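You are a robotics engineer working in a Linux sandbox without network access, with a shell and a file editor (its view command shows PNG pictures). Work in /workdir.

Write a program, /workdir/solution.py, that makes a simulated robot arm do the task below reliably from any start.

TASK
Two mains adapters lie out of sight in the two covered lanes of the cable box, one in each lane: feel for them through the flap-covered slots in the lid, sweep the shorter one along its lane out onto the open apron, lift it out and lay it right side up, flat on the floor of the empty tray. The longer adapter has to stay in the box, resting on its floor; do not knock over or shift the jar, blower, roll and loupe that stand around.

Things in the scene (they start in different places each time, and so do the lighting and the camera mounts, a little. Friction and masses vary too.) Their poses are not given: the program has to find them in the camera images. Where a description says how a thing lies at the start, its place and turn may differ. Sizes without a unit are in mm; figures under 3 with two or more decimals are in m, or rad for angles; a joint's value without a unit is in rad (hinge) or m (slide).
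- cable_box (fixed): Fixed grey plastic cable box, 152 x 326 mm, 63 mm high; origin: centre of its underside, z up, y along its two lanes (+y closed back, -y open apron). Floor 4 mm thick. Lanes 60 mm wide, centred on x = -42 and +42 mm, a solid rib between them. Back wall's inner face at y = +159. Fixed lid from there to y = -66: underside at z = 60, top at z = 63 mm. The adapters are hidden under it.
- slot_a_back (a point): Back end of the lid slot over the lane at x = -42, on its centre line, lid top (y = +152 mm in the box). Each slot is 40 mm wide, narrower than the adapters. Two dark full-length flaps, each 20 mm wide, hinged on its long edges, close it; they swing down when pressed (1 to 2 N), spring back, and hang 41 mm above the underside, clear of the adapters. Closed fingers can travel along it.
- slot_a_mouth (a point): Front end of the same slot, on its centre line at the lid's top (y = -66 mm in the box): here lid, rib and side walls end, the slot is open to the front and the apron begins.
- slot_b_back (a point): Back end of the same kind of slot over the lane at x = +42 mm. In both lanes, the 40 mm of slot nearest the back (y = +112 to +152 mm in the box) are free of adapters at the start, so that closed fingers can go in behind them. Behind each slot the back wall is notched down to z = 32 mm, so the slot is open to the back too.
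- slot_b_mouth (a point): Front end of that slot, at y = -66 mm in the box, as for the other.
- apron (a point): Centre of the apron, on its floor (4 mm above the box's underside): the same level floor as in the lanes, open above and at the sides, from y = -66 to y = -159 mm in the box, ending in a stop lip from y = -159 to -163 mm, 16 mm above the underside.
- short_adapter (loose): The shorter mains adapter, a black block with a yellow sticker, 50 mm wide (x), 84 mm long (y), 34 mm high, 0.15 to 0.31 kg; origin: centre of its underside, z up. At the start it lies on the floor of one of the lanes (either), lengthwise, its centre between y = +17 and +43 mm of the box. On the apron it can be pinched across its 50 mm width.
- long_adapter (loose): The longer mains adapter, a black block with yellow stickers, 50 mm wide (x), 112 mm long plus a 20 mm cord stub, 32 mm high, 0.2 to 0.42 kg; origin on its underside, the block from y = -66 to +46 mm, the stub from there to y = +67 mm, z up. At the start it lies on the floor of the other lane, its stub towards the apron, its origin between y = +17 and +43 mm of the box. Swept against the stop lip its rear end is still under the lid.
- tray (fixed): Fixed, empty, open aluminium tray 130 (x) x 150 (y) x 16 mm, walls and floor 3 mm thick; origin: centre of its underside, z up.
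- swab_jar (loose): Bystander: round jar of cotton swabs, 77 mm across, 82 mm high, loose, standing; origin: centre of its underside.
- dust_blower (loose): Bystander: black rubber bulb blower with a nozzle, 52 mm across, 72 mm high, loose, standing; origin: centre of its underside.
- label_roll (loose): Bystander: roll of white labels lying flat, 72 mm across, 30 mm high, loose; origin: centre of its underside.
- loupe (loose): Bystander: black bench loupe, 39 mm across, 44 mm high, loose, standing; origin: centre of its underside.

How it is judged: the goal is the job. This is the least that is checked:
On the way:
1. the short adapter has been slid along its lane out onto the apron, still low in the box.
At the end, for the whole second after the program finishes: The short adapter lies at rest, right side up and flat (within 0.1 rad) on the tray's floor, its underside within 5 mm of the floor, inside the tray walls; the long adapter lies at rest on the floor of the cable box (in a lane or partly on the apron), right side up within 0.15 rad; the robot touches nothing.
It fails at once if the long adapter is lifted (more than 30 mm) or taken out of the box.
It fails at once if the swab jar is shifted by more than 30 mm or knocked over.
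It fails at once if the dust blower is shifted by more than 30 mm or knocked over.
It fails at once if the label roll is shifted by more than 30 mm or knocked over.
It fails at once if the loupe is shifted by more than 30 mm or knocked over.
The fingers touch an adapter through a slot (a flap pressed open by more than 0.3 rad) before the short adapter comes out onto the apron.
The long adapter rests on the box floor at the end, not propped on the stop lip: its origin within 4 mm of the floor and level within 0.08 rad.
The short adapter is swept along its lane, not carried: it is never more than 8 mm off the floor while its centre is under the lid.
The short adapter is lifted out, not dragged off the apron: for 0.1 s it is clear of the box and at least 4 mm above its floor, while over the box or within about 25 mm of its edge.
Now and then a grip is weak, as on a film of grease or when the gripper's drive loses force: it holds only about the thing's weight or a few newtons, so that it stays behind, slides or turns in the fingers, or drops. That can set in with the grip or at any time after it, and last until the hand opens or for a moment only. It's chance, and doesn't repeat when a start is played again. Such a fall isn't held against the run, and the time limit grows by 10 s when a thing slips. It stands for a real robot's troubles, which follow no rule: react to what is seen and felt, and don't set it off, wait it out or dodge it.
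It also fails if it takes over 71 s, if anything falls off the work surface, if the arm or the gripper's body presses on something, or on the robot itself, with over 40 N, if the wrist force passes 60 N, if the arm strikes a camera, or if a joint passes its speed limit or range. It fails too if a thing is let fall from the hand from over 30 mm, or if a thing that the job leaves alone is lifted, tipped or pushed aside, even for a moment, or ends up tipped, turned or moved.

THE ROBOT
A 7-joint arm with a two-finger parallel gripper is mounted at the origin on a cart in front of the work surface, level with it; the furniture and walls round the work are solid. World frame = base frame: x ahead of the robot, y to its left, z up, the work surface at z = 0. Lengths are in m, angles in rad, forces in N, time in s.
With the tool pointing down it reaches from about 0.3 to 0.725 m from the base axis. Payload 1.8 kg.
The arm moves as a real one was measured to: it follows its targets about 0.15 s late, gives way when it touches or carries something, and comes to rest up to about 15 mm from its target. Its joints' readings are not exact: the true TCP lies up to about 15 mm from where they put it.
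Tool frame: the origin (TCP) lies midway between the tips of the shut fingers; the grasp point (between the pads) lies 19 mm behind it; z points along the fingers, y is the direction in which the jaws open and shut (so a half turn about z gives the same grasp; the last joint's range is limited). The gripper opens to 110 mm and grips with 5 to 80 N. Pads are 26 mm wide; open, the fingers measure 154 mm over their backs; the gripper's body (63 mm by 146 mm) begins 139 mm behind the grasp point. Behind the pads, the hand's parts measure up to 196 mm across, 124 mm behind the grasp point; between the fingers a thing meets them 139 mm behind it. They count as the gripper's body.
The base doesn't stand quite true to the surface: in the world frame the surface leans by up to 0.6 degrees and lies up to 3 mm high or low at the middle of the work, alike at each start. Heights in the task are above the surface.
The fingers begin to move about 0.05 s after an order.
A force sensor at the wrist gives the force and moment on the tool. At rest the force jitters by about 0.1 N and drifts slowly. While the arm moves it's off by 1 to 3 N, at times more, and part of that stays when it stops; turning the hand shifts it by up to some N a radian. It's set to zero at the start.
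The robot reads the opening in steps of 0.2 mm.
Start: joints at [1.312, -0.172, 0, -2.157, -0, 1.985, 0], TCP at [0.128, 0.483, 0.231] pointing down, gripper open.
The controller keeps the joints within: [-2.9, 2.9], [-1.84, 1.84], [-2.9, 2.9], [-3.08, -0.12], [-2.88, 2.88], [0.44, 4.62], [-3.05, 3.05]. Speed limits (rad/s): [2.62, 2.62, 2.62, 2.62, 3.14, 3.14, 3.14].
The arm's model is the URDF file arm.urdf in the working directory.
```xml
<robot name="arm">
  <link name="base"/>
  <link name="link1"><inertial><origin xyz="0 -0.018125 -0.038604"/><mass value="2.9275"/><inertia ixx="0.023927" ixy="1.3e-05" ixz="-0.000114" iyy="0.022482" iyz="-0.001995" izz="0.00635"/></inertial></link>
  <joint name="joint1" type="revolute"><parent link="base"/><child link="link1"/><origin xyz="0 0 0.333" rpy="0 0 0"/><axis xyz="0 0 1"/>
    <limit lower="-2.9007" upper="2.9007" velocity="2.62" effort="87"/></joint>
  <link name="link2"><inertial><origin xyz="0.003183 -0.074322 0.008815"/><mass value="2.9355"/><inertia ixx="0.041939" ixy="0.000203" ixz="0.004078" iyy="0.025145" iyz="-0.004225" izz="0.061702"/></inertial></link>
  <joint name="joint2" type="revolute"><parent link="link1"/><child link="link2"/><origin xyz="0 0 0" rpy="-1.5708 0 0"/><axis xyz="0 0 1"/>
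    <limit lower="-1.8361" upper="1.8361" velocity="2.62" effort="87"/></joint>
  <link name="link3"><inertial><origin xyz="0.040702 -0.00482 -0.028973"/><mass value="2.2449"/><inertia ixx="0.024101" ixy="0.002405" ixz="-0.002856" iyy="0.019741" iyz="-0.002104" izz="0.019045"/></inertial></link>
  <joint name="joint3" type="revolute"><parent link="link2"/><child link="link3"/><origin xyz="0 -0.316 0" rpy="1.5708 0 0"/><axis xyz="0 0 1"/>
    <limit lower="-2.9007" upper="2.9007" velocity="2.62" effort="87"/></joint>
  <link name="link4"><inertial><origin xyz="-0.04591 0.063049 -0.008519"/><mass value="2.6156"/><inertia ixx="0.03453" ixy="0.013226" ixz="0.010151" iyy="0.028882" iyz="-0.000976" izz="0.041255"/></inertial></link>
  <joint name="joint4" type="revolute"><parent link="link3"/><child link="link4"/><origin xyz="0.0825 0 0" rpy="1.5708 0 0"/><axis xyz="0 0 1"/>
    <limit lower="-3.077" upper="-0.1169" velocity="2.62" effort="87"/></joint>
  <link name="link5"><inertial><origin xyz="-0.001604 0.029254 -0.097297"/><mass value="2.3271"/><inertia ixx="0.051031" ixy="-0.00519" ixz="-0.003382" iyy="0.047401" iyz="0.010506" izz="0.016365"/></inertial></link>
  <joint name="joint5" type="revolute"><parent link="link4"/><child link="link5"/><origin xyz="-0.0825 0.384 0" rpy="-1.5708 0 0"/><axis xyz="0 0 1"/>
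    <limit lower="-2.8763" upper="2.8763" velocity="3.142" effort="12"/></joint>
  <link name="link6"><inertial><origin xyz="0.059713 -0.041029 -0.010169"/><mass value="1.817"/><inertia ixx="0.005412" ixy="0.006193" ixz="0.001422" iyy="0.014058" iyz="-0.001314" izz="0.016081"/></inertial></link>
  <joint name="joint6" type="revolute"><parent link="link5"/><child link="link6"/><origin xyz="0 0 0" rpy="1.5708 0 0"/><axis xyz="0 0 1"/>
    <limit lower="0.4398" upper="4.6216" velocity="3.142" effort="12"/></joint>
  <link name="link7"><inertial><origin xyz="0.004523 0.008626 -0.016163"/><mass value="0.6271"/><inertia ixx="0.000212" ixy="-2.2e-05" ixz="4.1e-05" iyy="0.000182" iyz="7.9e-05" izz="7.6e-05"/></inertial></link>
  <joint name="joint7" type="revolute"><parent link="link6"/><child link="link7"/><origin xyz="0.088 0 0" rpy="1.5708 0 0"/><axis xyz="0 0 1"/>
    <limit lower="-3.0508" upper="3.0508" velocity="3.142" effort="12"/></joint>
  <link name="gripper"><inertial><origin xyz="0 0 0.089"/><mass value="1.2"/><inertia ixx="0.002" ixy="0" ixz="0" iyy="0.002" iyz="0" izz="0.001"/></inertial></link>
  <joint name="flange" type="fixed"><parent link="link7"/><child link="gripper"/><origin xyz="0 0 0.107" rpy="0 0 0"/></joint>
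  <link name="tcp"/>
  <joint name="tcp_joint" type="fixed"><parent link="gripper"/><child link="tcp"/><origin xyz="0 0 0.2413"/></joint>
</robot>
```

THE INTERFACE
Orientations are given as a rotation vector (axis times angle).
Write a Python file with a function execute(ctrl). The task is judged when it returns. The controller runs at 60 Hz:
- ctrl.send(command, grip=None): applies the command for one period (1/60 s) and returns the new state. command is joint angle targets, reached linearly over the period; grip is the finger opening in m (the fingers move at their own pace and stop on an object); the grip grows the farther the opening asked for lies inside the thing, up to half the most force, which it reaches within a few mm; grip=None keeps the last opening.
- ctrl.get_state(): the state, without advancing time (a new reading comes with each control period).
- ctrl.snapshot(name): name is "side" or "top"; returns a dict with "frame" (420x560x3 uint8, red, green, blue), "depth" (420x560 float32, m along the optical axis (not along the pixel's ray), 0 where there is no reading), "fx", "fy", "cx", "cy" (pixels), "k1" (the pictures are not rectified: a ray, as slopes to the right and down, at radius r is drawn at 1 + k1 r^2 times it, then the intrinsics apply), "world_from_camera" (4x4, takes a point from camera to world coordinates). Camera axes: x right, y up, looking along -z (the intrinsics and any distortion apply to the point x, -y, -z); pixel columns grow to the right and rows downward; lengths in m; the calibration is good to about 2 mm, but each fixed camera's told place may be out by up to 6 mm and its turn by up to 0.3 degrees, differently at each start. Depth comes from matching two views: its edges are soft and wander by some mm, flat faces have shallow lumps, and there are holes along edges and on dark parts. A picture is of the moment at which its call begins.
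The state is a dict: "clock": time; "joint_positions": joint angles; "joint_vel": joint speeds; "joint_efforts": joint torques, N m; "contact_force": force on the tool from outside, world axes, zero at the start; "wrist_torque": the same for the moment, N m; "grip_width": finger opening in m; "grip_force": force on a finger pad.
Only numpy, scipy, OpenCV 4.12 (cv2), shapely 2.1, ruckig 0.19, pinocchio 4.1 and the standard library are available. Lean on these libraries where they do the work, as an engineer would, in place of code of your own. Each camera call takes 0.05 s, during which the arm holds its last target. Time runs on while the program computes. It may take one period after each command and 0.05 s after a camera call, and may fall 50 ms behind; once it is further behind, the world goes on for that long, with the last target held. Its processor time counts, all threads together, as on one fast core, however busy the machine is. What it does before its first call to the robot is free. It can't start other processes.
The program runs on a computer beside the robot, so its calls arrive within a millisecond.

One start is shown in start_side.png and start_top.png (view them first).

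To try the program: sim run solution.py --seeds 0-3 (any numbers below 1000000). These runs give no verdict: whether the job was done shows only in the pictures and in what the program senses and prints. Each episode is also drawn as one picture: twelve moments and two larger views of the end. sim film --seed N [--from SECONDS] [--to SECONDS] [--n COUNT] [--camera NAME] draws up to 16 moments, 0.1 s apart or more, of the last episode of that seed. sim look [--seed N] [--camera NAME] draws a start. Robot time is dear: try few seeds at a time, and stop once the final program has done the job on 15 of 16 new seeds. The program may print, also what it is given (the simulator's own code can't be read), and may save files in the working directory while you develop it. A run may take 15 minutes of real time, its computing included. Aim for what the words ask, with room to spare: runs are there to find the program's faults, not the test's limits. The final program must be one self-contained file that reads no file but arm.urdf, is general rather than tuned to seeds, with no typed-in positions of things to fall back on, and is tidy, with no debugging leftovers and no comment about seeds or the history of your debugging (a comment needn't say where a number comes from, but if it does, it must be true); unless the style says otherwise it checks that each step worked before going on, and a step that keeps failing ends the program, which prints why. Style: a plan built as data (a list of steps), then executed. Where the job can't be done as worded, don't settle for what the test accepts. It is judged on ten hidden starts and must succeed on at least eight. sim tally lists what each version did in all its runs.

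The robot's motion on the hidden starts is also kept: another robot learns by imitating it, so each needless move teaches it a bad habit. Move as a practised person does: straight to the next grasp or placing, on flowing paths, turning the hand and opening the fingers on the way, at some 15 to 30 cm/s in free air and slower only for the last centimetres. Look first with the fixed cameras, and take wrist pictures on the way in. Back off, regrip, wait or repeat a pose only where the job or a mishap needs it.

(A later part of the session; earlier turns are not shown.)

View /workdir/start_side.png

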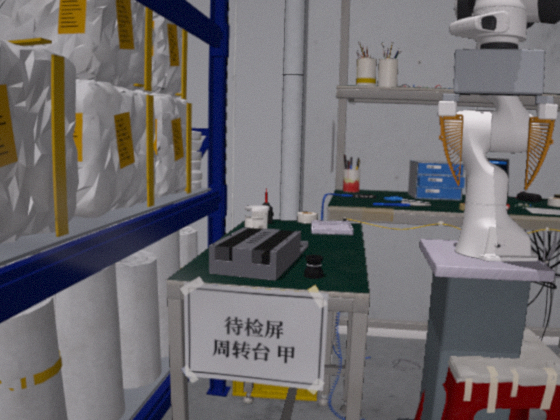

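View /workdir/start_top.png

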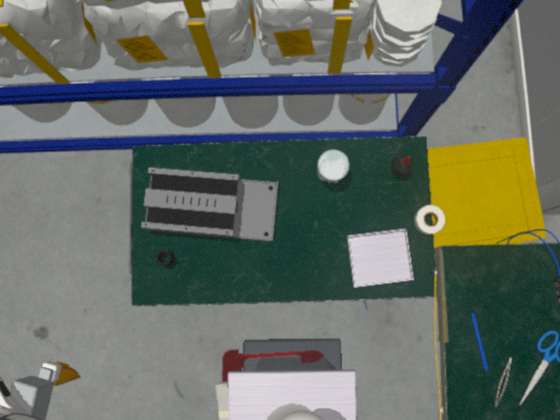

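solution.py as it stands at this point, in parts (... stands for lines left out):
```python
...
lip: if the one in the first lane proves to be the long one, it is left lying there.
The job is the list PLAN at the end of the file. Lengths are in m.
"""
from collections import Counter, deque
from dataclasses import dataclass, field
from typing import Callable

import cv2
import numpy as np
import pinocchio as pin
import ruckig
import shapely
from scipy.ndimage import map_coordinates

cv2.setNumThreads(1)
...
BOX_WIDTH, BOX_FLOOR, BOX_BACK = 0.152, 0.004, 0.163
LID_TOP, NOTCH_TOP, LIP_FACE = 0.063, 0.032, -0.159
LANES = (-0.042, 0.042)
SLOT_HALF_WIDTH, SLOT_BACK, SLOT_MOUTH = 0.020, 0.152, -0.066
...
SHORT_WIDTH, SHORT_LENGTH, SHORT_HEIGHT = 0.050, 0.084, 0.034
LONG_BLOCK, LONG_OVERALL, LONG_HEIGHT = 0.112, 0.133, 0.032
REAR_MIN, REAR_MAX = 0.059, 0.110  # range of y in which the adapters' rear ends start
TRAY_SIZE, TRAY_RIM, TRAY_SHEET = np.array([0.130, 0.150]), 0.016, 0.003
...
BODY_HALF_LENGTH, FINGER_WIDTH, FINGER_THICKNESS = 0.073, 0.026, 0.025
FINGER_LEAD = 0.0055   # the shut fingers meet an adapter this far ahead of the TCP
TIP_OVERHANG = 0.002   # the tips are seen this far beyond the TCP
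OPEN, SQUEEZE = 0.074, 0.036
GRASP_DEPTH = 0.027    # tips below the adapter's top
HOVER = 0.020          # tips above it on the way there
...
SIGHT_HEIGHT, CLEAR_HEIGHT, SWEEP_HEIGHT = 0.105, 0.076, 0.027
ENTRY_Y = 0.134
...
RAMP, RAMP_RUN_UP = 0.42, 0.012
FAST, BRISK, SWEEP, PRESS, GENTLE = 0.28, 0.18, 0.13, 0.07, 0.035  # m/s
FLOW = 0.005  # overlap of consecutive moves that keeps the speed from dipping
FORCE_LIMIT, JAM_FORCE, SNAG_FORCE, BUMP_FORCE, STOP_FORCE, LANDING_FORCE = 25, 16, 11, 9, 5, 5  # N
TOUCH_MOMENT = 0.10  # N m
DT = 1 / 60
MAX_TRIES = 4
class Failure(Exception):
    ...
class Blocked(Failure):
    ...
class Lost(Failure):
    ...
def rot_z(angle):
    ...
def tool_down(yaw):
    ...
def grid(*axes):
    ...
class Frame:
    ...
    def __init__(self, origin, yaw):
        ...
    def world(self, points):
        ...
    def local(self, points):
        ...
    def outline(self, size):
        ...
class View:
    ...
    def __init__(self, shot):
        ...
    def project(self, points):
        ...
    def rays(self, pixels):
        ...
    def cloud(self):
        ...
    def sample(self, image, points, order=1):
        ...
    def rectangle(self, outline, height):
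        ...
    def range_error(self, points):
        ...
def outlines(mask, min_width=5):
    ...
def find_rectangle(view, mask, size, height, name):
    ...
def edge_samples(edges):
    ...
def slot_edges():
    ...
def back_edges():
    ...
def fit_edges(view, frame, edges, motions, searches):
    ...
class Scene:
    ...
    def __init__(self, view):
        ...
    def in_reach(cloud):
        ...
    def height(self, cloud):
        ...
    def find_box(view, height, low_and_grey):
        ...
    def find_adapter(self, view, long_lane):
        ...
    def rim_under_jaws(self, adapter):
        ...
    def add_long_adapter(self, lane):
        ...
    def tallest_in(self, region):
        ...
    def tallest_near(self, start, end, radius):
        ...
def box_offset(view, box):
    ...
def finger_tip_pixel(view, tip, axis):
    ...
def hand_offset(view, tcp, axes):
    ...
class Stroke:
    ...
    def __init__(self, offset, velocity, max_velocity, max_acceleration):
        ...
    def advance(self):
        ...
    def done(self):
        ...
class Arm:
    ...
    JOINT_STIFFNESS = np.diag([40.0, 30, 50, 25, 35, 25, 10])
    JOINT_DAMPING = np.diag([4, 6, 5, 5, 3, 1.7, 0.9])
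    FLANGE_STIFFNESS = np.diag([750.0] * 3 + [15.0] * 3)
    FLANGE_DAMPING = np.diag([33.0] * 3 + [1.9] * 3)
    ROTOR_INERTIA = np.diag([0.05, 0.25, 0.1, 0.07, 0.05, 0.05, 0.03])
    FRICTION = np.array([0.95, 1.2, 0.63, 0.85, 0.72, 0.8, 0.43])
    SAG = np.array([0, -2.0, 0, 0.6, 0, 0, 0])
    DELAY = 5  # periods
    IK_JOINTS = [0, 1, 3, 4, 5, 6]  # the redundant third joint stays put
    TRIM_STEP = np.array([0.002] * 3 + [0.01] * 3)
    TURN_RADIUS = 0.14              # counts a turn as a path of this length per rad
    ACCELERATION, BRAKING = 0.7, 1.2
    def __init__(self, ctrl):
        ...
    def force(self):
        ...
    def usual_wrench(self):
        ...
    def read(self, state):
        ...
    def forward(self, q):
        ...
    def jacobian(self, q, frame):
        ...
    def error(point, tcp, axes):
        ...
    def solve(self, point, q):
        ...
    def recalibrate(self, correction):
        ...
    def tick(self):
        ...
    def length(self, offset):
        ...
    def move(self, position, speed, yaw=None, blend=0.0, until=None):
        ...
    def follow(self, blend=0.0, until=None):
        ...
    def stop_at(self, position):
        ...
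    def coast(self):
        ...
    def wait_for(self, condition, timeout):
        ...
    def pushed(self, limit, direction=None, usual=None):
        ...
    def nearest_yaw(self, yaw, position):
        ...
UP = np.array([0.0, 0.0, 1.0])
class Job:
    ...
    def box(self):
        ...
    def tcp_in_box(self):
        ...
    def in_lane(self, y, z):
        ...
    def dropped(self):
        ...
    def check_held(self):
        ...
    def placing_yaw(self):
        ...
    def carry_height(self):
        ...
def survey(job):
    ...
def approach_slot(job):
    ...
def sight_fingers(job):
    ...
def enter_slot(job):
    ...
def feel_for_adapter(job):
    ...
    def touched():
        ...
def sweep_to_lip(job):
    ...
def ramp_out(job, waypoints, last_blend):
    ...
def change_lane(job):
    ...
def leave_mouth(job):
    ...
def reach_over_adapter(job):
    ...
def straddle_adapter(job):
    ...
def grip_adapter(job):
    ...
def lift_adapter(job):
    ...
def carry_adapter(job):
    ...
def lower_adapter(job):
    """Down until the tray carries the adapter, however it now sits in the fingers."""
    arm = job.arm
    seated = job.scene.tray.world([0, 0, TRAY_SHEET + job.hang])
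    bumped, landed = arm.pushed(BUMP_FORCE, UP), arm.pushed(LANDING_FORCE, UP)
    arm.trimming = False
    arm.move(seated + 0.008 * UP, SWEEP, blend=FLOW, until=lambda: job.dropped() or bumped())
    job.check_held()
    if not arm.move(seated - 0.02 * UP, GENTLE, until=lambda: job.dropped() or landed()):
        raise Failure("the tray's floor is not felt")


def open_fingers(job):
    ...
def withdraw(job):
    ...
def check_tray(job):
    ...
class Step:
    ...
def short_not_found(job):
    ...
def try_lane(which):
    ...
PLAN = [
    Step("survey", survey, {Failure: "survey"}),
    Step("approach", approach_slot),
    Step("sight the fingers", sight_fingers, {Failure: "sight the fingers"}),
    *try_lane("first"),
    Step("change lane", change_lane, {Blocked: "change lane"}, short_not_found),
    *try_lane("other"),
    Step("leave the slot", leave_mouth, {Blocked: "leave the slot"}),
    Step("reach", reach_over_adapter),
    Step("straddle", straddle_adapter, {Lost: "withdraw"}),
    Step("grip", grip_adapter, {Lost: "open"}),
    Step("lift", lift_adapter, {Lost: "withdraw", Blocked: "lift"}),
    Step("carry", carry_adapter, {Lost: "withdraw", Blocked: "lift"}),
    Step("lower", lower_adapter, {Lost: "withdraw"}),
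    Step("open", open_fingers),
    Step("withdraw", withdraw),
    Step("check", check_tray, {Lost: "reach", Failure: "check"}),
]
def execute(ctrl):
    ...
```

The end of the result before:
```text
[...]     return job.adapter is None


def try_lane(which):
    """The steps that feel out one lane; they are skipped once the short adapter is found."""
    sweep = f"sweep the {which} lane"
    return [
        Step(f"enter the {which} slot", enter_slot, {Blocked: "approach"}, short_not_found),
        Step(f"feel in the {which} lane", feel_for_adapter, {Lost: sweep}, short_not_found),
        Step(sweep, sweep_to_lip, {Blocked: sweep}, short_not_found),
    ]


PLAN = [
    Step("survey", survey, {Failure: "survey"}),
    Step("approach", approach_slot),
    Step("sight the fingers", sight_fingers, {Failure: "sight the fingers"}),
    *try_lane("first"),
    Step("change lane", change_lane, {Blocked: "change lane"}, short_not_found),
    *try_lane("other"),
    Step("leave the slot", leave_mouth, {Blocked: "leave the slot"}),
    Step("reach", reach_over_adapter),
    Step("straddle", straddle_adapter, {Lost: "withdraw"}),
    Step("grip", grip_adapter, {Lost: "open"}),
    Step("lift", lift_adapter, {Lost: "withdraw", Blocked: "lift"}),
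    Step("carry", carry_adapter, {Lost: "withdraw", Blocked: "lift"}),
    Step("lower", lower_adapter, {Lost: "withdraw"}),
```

```bash
cd /workdir; python3 - <<'E'
s=open('solution.py').read()
a='''    seated = job.scene.tray.world([0, 0, TRAY_SHEET + job.hang])
'''
assert a in s
s=s.replace(a,'').replace('''however it now sits in the fingers."""
    arm = job.arm''','''however it now sits in the fingers."""
    arm, floor = job.arm, job.scene.tray.world([0, 0, TRAY_SHEET])''').replace("seated + 0.008 * UP","floor + (job.hang + 0.008) * UP").replace("seated - 0.02 * UP","floor - 0.015 * UP")
s=s.replace("import cv2\n","import cv2\n",1)
open('solution.py','w').write(s)
E
sim run solution.py --seeds 2000-2007
```

```text
seed 2000: ran (20.67 s, 0.37 s of it while the program computed)
  peaks (forces smoothed over 0.04 s; joint_speed as a share of its limit): {'wrist_N': 9.08, 'joint_speed': 0.65}
  printed:
    the adapter in the lane at x = -42 mm feels 107 mm long
    the adapter in the lane at x = +42 mm feels 82 mm long
    the short adapter lies in the tray, 22 mm from the nearest wall
seed 2001: ran (21.86 s, 0.24 s of it while the program computed)
  peaks (forces smoothed over 0.04 s; joint_speed as a share of its limit): {'wrist_N': 9.22, 'joint_speed': 0.63}
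  printed:
    the adapter in the lane at x = -42 mm feels 106 mm long
    the adapter in the lane at x = +42 mm feels 81 mm long
    the short adapter lies in the tray, 23 mm from the nearest wall
seed 2002: ran (16.2 s, 0.45 s of it while the program computed)
  peaks (forces smoothed over 0.04 s; joint_speed as a share of its limit): {'wrist_N': 9.76, 'joint_speed': 0.63}
  printed:
    the adapter in the lane at x = -42 mm feels 83 mm long
    the short adapter lies in the tray, 29 mm from the nearest wall
seed 2003: ran (15.74 s, 0.28 s of it while the program computed)
  peaks (forces smoothed over 0.04 s; joint_speed as a share of its limit): {'wrist_N': 10.15, 'joint_speed': 0.63}
  printed:
    the adapter in the lane at x = -42 mm feels 82 mm long
    the short adapter lies in the tray, 25 mm from the nearest wall
seed 2004: ran (15.08 s, 0.32 s of it while the program computed)
  peaks (forces smoothed over 0.04 s; joint_speed as a share of its limit): {'wrist_N': 8.99, 'joint_speed': 0.65}
  printed:
    the adapter in the lane at x = -42 mm feels 84 mm long
    the short adapter lies in the tray, 24 mm from the nearest wall
seed 2005: ran (15.73 s)
  peaks (forces smoothed over 0.04 s; joint_speed as a share of its limit): {'wrist_N': 8.95, 'joint_speed': 0.65}
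  printed:
    the adapter in the lane at x = -42 mm feels 83 mm long
    the short adapter lies in the tray, 21 mm from the nearest wall
seed 2006: ran (16.04 s, 0.12 s of it while the program computed)
  peaks (forces smoothed over 0.04 s; joint_speed as a share of its limit): {'wrist_N': 8.74, 'joint_speed': 0.63}
  printed:
    the adapter in the lane at x = -42 mm feels 81 mm long
    the short adapter lies in the tray, 22 mm from the nearest wall
seed 2007: ran (20.59 s, 0.42 s of it while the program computed)
  peaks (forces smoothed over 0.04 s; joint_speed as a share of its limit): {'wrist_N': 9.02, 'joint_speed': 0.63}
  printed:
    the adapter in the lane at x = -42 mm feels 112 mm long
    the adapter in the lane at x = +42 mm feels 87 mm long
    the short adapter lies in the tray, 25 mm from the nearest wall
seed 2000 drawn, picture: /workdir/pics/film_39_2000.png
seed 2001 drawn, picture: /workdir/pics/film_39_2001.png
seed 2002 drawn, picture: /workdir/pics/film_39_2002.png
seed 2003 drawn, picture: /workdir/pics/film_39_2003.png
seed 2004 drawn, picture: /workdir/pics/film_39_2004.png
seed 2005 drawn, picture: /workdir/pics/film_39_2005.png
seed 2006 drawn, picture: /workdir/pics/film_39_2006.png
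seed 2007 drawn, picture: /workdir/pics/film_39_2007.png
8 run
```

```bash
cd /workdir; sim run solution.py --seeds 2008-2015 | grep -v drawn; python3 - <<'E'
import cv2,glob,numpy as np,pickle
a=[]
for s in range(2000,2016):
    im=cv2.imread(glob.glob(f'pics/film_*_{s}.png')[0])[800:1020,120:500];im=cv2.resize(cv2.convertScaleAbs(im,alpha=1.3),None,fx=1.25,fy=1.25,interpolation=cv2.INTER_CUBIC);cv2.putText(im,str(s),(5,20),0,.6,(0,255,255),2);a.append(im)
cv2.imwrite('pics/all.png',np.vstack([np.hstack(a[i:i+4]) for i in range(0,16,4)]))
for f in glob.glob('dev/r_*'):
    L=pickle.load(open(f,'rb'))['log'];t=np.array([l[-1]['clock'] for l in L]);print([(L[i+1][0],round(t[i+1]-t[i],2)) for i in np.nonzero(np.diff(t)>.02)[0]],end=' ')
E
```

View /workdir/pics/all.png

```text
seed 2008: ran (21.84 s, 0.07 s of it while the program computed)
  peaks (forces smoothed over 0.04 s; joint_speed as a share of its limit): {'wrist_N': 8.7, 'joint_speed': 0.65}
  printed:
    the adapter in the lane at x = -42 mm feels 107 mm long
    the adapter in the lane at x = +42 mm feels 81 mm long
    the short adapter lies in the tray, 20 mm from the nearest wall
seed 2009: ran (20.76 s, 0.38 s of it while the program computed)
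  peaks (forces smoothed over 0.04 s; joint_speed as a share of its limit): {'wrist_N': 9.15, 'joint_speed': 0.65}
  printed:
    the adapter in the lane at x = -42 mm feels 112 mm long
    the adapter in the lane at x = +42 mm feels 87 mm long
    the short adapter lies in the tray, 27 mm from the nearest wall
seed 2010: ran (16.18 s, 0.35 s of it while the program computed)
  peaks (forces smoothed over 0.04 s; joint_speed as a share of its limit): {'wrist_N': 9.44, 'joint_speed': 0.65}
  printed:
    the adapter in the lane at x = -42 mm feels 84 mm long
    the short adapter lies in the tray, 22 mm from the nearest wall
seed 2011: ran (15.75 s, 0.08 s of it while the program computed)
  peaks (forces smoothed over 0.04 s; joint_speed as a share of its limit): {'wrist_N': 9.32, 'joint_speed': 0.63}
  printed:
    the adapter in the lane at x = -42 mm feels 82 mm long
    the short adapter lies in the tray, 24 mm from the nearest wall
seed 2012: ran (20.0 s)
  peaks (forces smoothed over 0.04 s; joint_speed as a share of its limit): {'wrist_N': 10.29, 'joint_speed': 0.65}
  printed:
    the adapter in the lane at x = -42 mm feels 108 mm long
    the adapter in the lane at x = +42 mm feels 82 mm long
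    the short adapter lies in the tray, 26 mm from the nearest wall
seed 2013: ran (15.2 s, 0.13 s of it while the program computed)
  peaks (forces smoothed over 0.04 s; joint_speed as a share of its limit): {'wrist_N': 9.83, 'joint_speed': 0.62}
  printed:
    the adapter in the lane at x = -42 mm feels 82 mm long
    the short adapter lies in the tray, 23 mm from the nearest wall
seed 2014: ran (15.89 s, 0.12 s of it while the program computed)
  peaks (forces smoothed over 0.04 s; joint_speed as a share of its limit): {'wrist_N': 9.18, 'joint_speed': 0.63}
  printed:
    the adapter in the lane at x = -42 mm feels 84 mm long
    the short adapter lies in the tray, 25 mm from the nearest wall
seed 2015: ran (16.34 s, 0.23 s of it while the program computed)
  peaks (forces smoothed over 0.04 s; joint_speed as a share of its limit): {'wrist_N': 9.08, 'joint_speed': 0.63}
  printed:
    the adapter in the lane at x = -42 mm feels 82 mm long
    the short adapter lies in the tray, 23 mm from the nearest wall
8 run
[('enter the first slot', np.float64(0.07))] [('enter the first slot', np.float64(0.07))] [('enter the first slot', np.float64(0.07))] [('enter the first slot', np.float64(0.07))] [('enter the first slot', np.float64(0.07))] [('enter the first slot', np.float64(0.07))] [('enter the first slot', np.float64(0.07))] [('enter the first slot', np.float64(0.07)), ('reach', np.float64(0.07))] [('enter the first slot', np.float64(0.07))] [('enter the first slot', np.float64(0.07))] [('enter the first slot', np.float64(0.07))] [('enter the first slot', np.float64(0.07)), ('reach', np.float64(0.07)), ('reach', np.float64(0.07))] [('enter the first slot', np.float64(0.07))] [('enter the first slot', np.float64(0.07))] [('enter the first slot', np.float64(0.07)), ('reach', np.float64(0.07))] [('enter the first slot', np.float64(0.07)), ('reach', np.float64(0.07))]
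```

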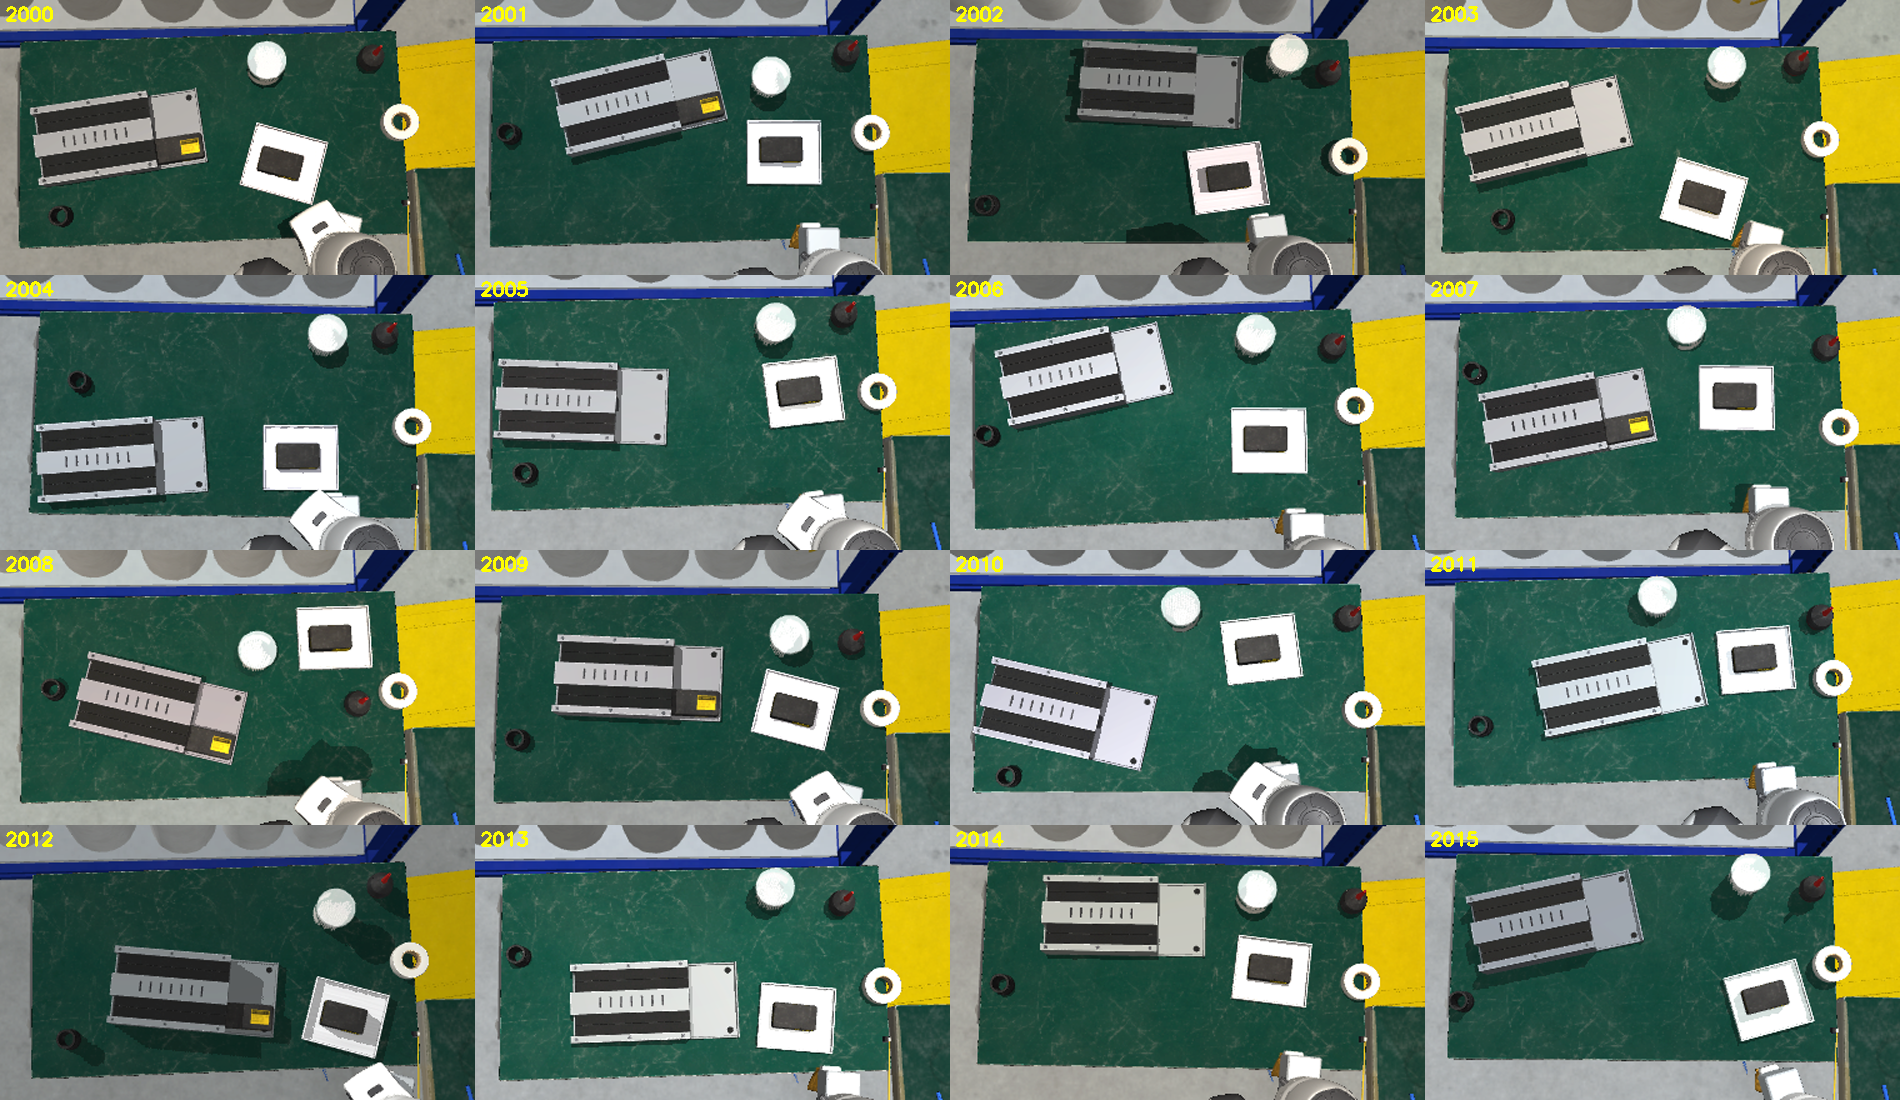

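```bash
cd /workdir; sim film --seed 2008 --from 15 --to 21 --n 12 --camera side; for s in $(seq 2000 2015); do sim look --seed $s --camera top | cut -d' ' -f2; done > dev/l2.txt; python3 - <<'E'
import cv2,glob,numpy as np
a=[]
for s,f in zip(range(2000,2016),open('dev/l2.txt')):
    e=cv2.imread(glob.glob(f'pics/film_*_{s}.png')[0],0)[675:1125,:600];b=cv2.resize(cv2.imread(f.strip(),0),(600,450))
    sift=cv2.SIFT_create();(k1,d1),(k2,d2)=sift.detectAndCompute(b,None),sift.detectAndCompute(e,None)
    m=[x for x,y in cv2.BFMatcher().knnMatch(d1,d2,2) if x.distance<.75*y.distance and 110<k1[x.queryIdx].pt[0]<520 and 100<k1[x.queryIdx].pt[1]<340]
    H=cv2.findHomography(np.float32([k1[x.queryIdx].pt for x in m]),np.float32([k2[x.trainIdx].pt for x in m]),cv2.RANSAC,1.5)[0]
    b=cv2.warpPerspective(b,H,(600,450));im=np.dstack([b,b,e])[125:345,120:500];im=cv2.resize(cv2.convertScaleAbs(im,alpha=1.5),None,fx=1.25,fy=1.25);a.append(im)
cv2.imwrite('pics/all.png',np.vstack([np.hstack(a[i:i+4]) for i in range(0,16,4)]))
E
cp $(ls -t pics/part_*2008.png | head -1) pics/v.png; sim tally solution.py
```

View /workdir/pics/all.png

View /workdir/pics/v.png

```text
picture: /workdir/pics/part_2_2008.png
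versions 1-2: 7 runs
version 3, dev/e2.py: 2 runs, on seeds 1-2; peak wrist force 61 N, highest fall 0 mm, largest shift of a thing to be left alone 0 mm
version 4, dev/e2.py: 1 runs, on seeds 2; peak wrist force 9 N, highest fall 0 mm, largest shift of a thing to be left alone 0 mm
version 5, dev/e2.py: 2 runs, on seeds 1-2; peak wrist force 11 N, highest fall 0 mm, largest shift of a thing to be left alone 0 mm
version 6, dev/run.py: 4 runs, on seeds 0-3; peak wrist force 52 N, highest fall 0 mm, largest shift of a thing to be left alone 0 mm
version 7, dev/run.py: 4 runs, on seeds 0,2,4-5; peak wrist force 10 N, highest fall 0 mm, largest shift of a thing to be left alone 0 mm
version 8, dev/run.py: 1 runs, on seeds 6; peak wrist force 10 N, highest fall 0 mm, largest shift of a thing to be left alone 0 mm
version 9, dev/run.py: 1 runs, on seeds 7; peak wrist force 17 N, highest fall 9 mm, largest shift of a thing to be left alone 0 mm
version 10, dev/run.py: 1 runs, on seeds 8; peak wrist force 8 N, highest fall 34 mm, largest shift of a thing to be left alone 0 mm
version 11, dev/run.py: 2 runs, on seeds 9-10; peak wrist force 8 N, highest fall 26 mm, largest shift of a thing to be left alone 0 mm
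version 12, dev/run.py: 4 runs, on seeds 106,109,113,116; peak wrist force 9 N, highest fall 0 mm, largest shift of a thing to be left alone 0 mm
version 13, dev/run.py: 2 runs, on seeds 10,132; peak wrist force 9 N, highest fall 65 mm, largest shift of a thing to be left alone 0 mm
version 14, solution.py as it stands: 16 runs, on seeds 2000-2015; peak wrist force 10 N, highest fall 0 mm, largest shift of a thing to be left alone 0 mm
```

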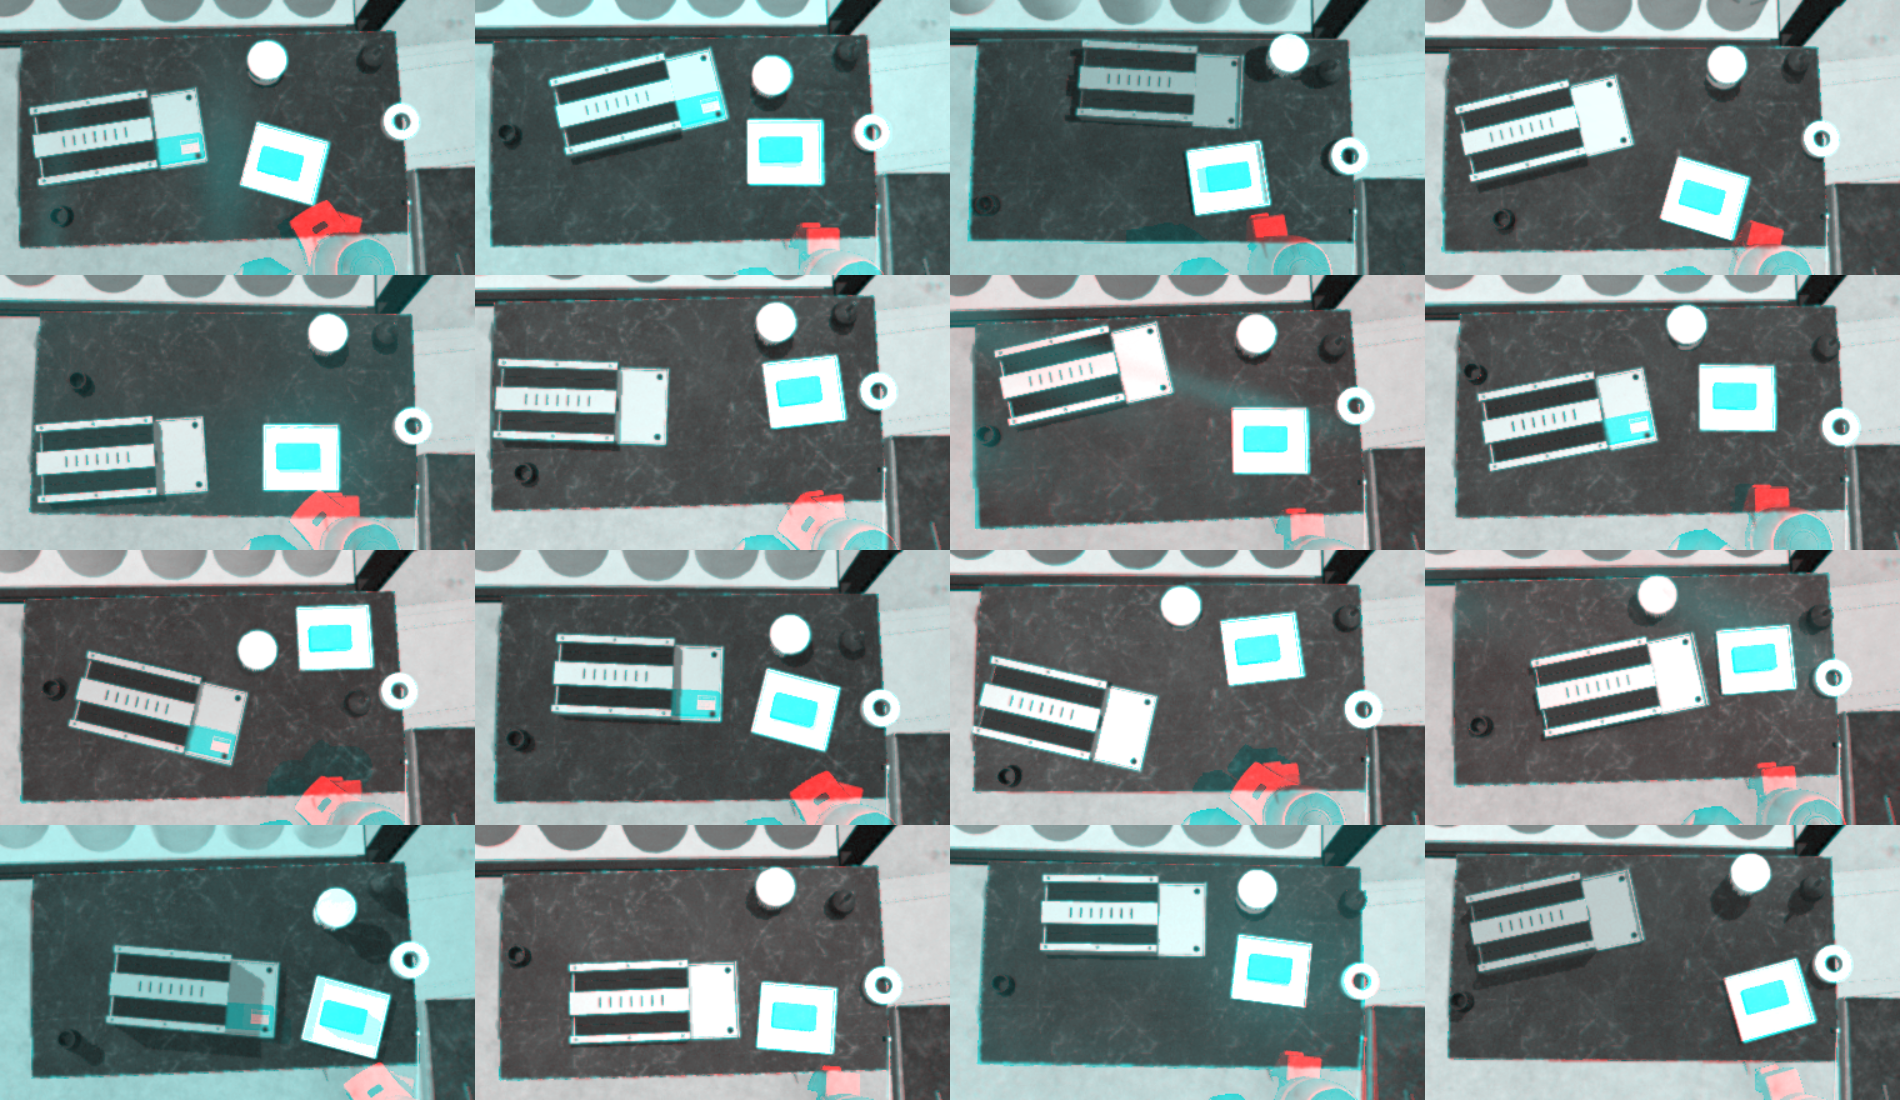

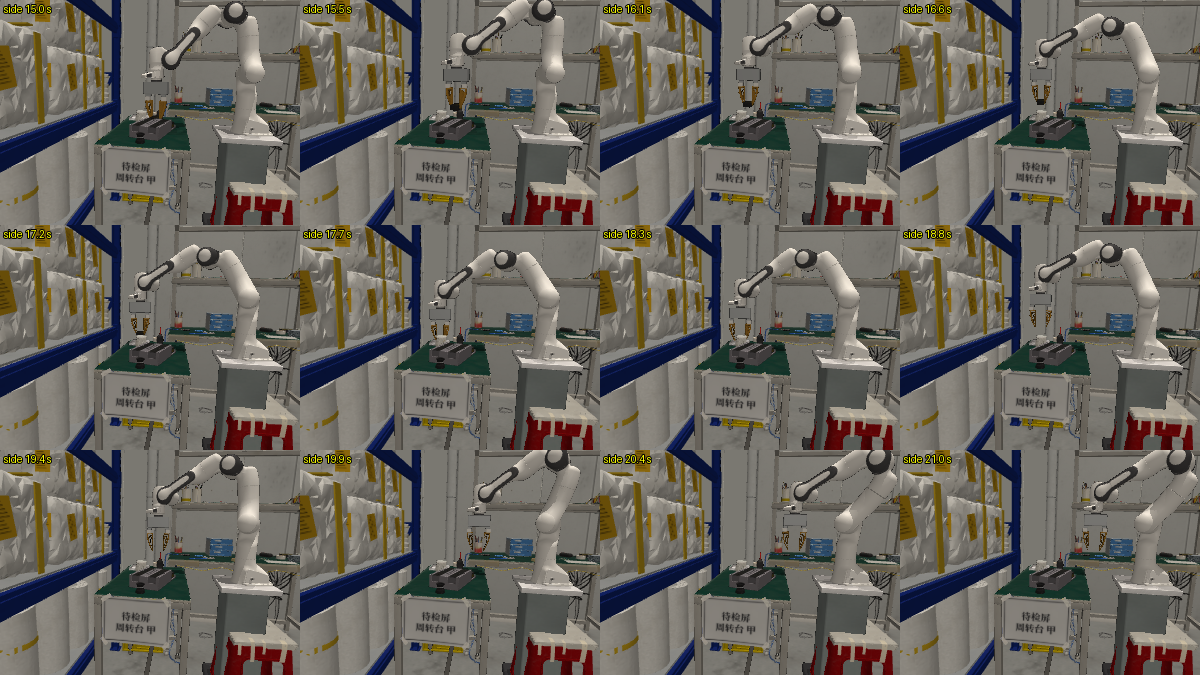

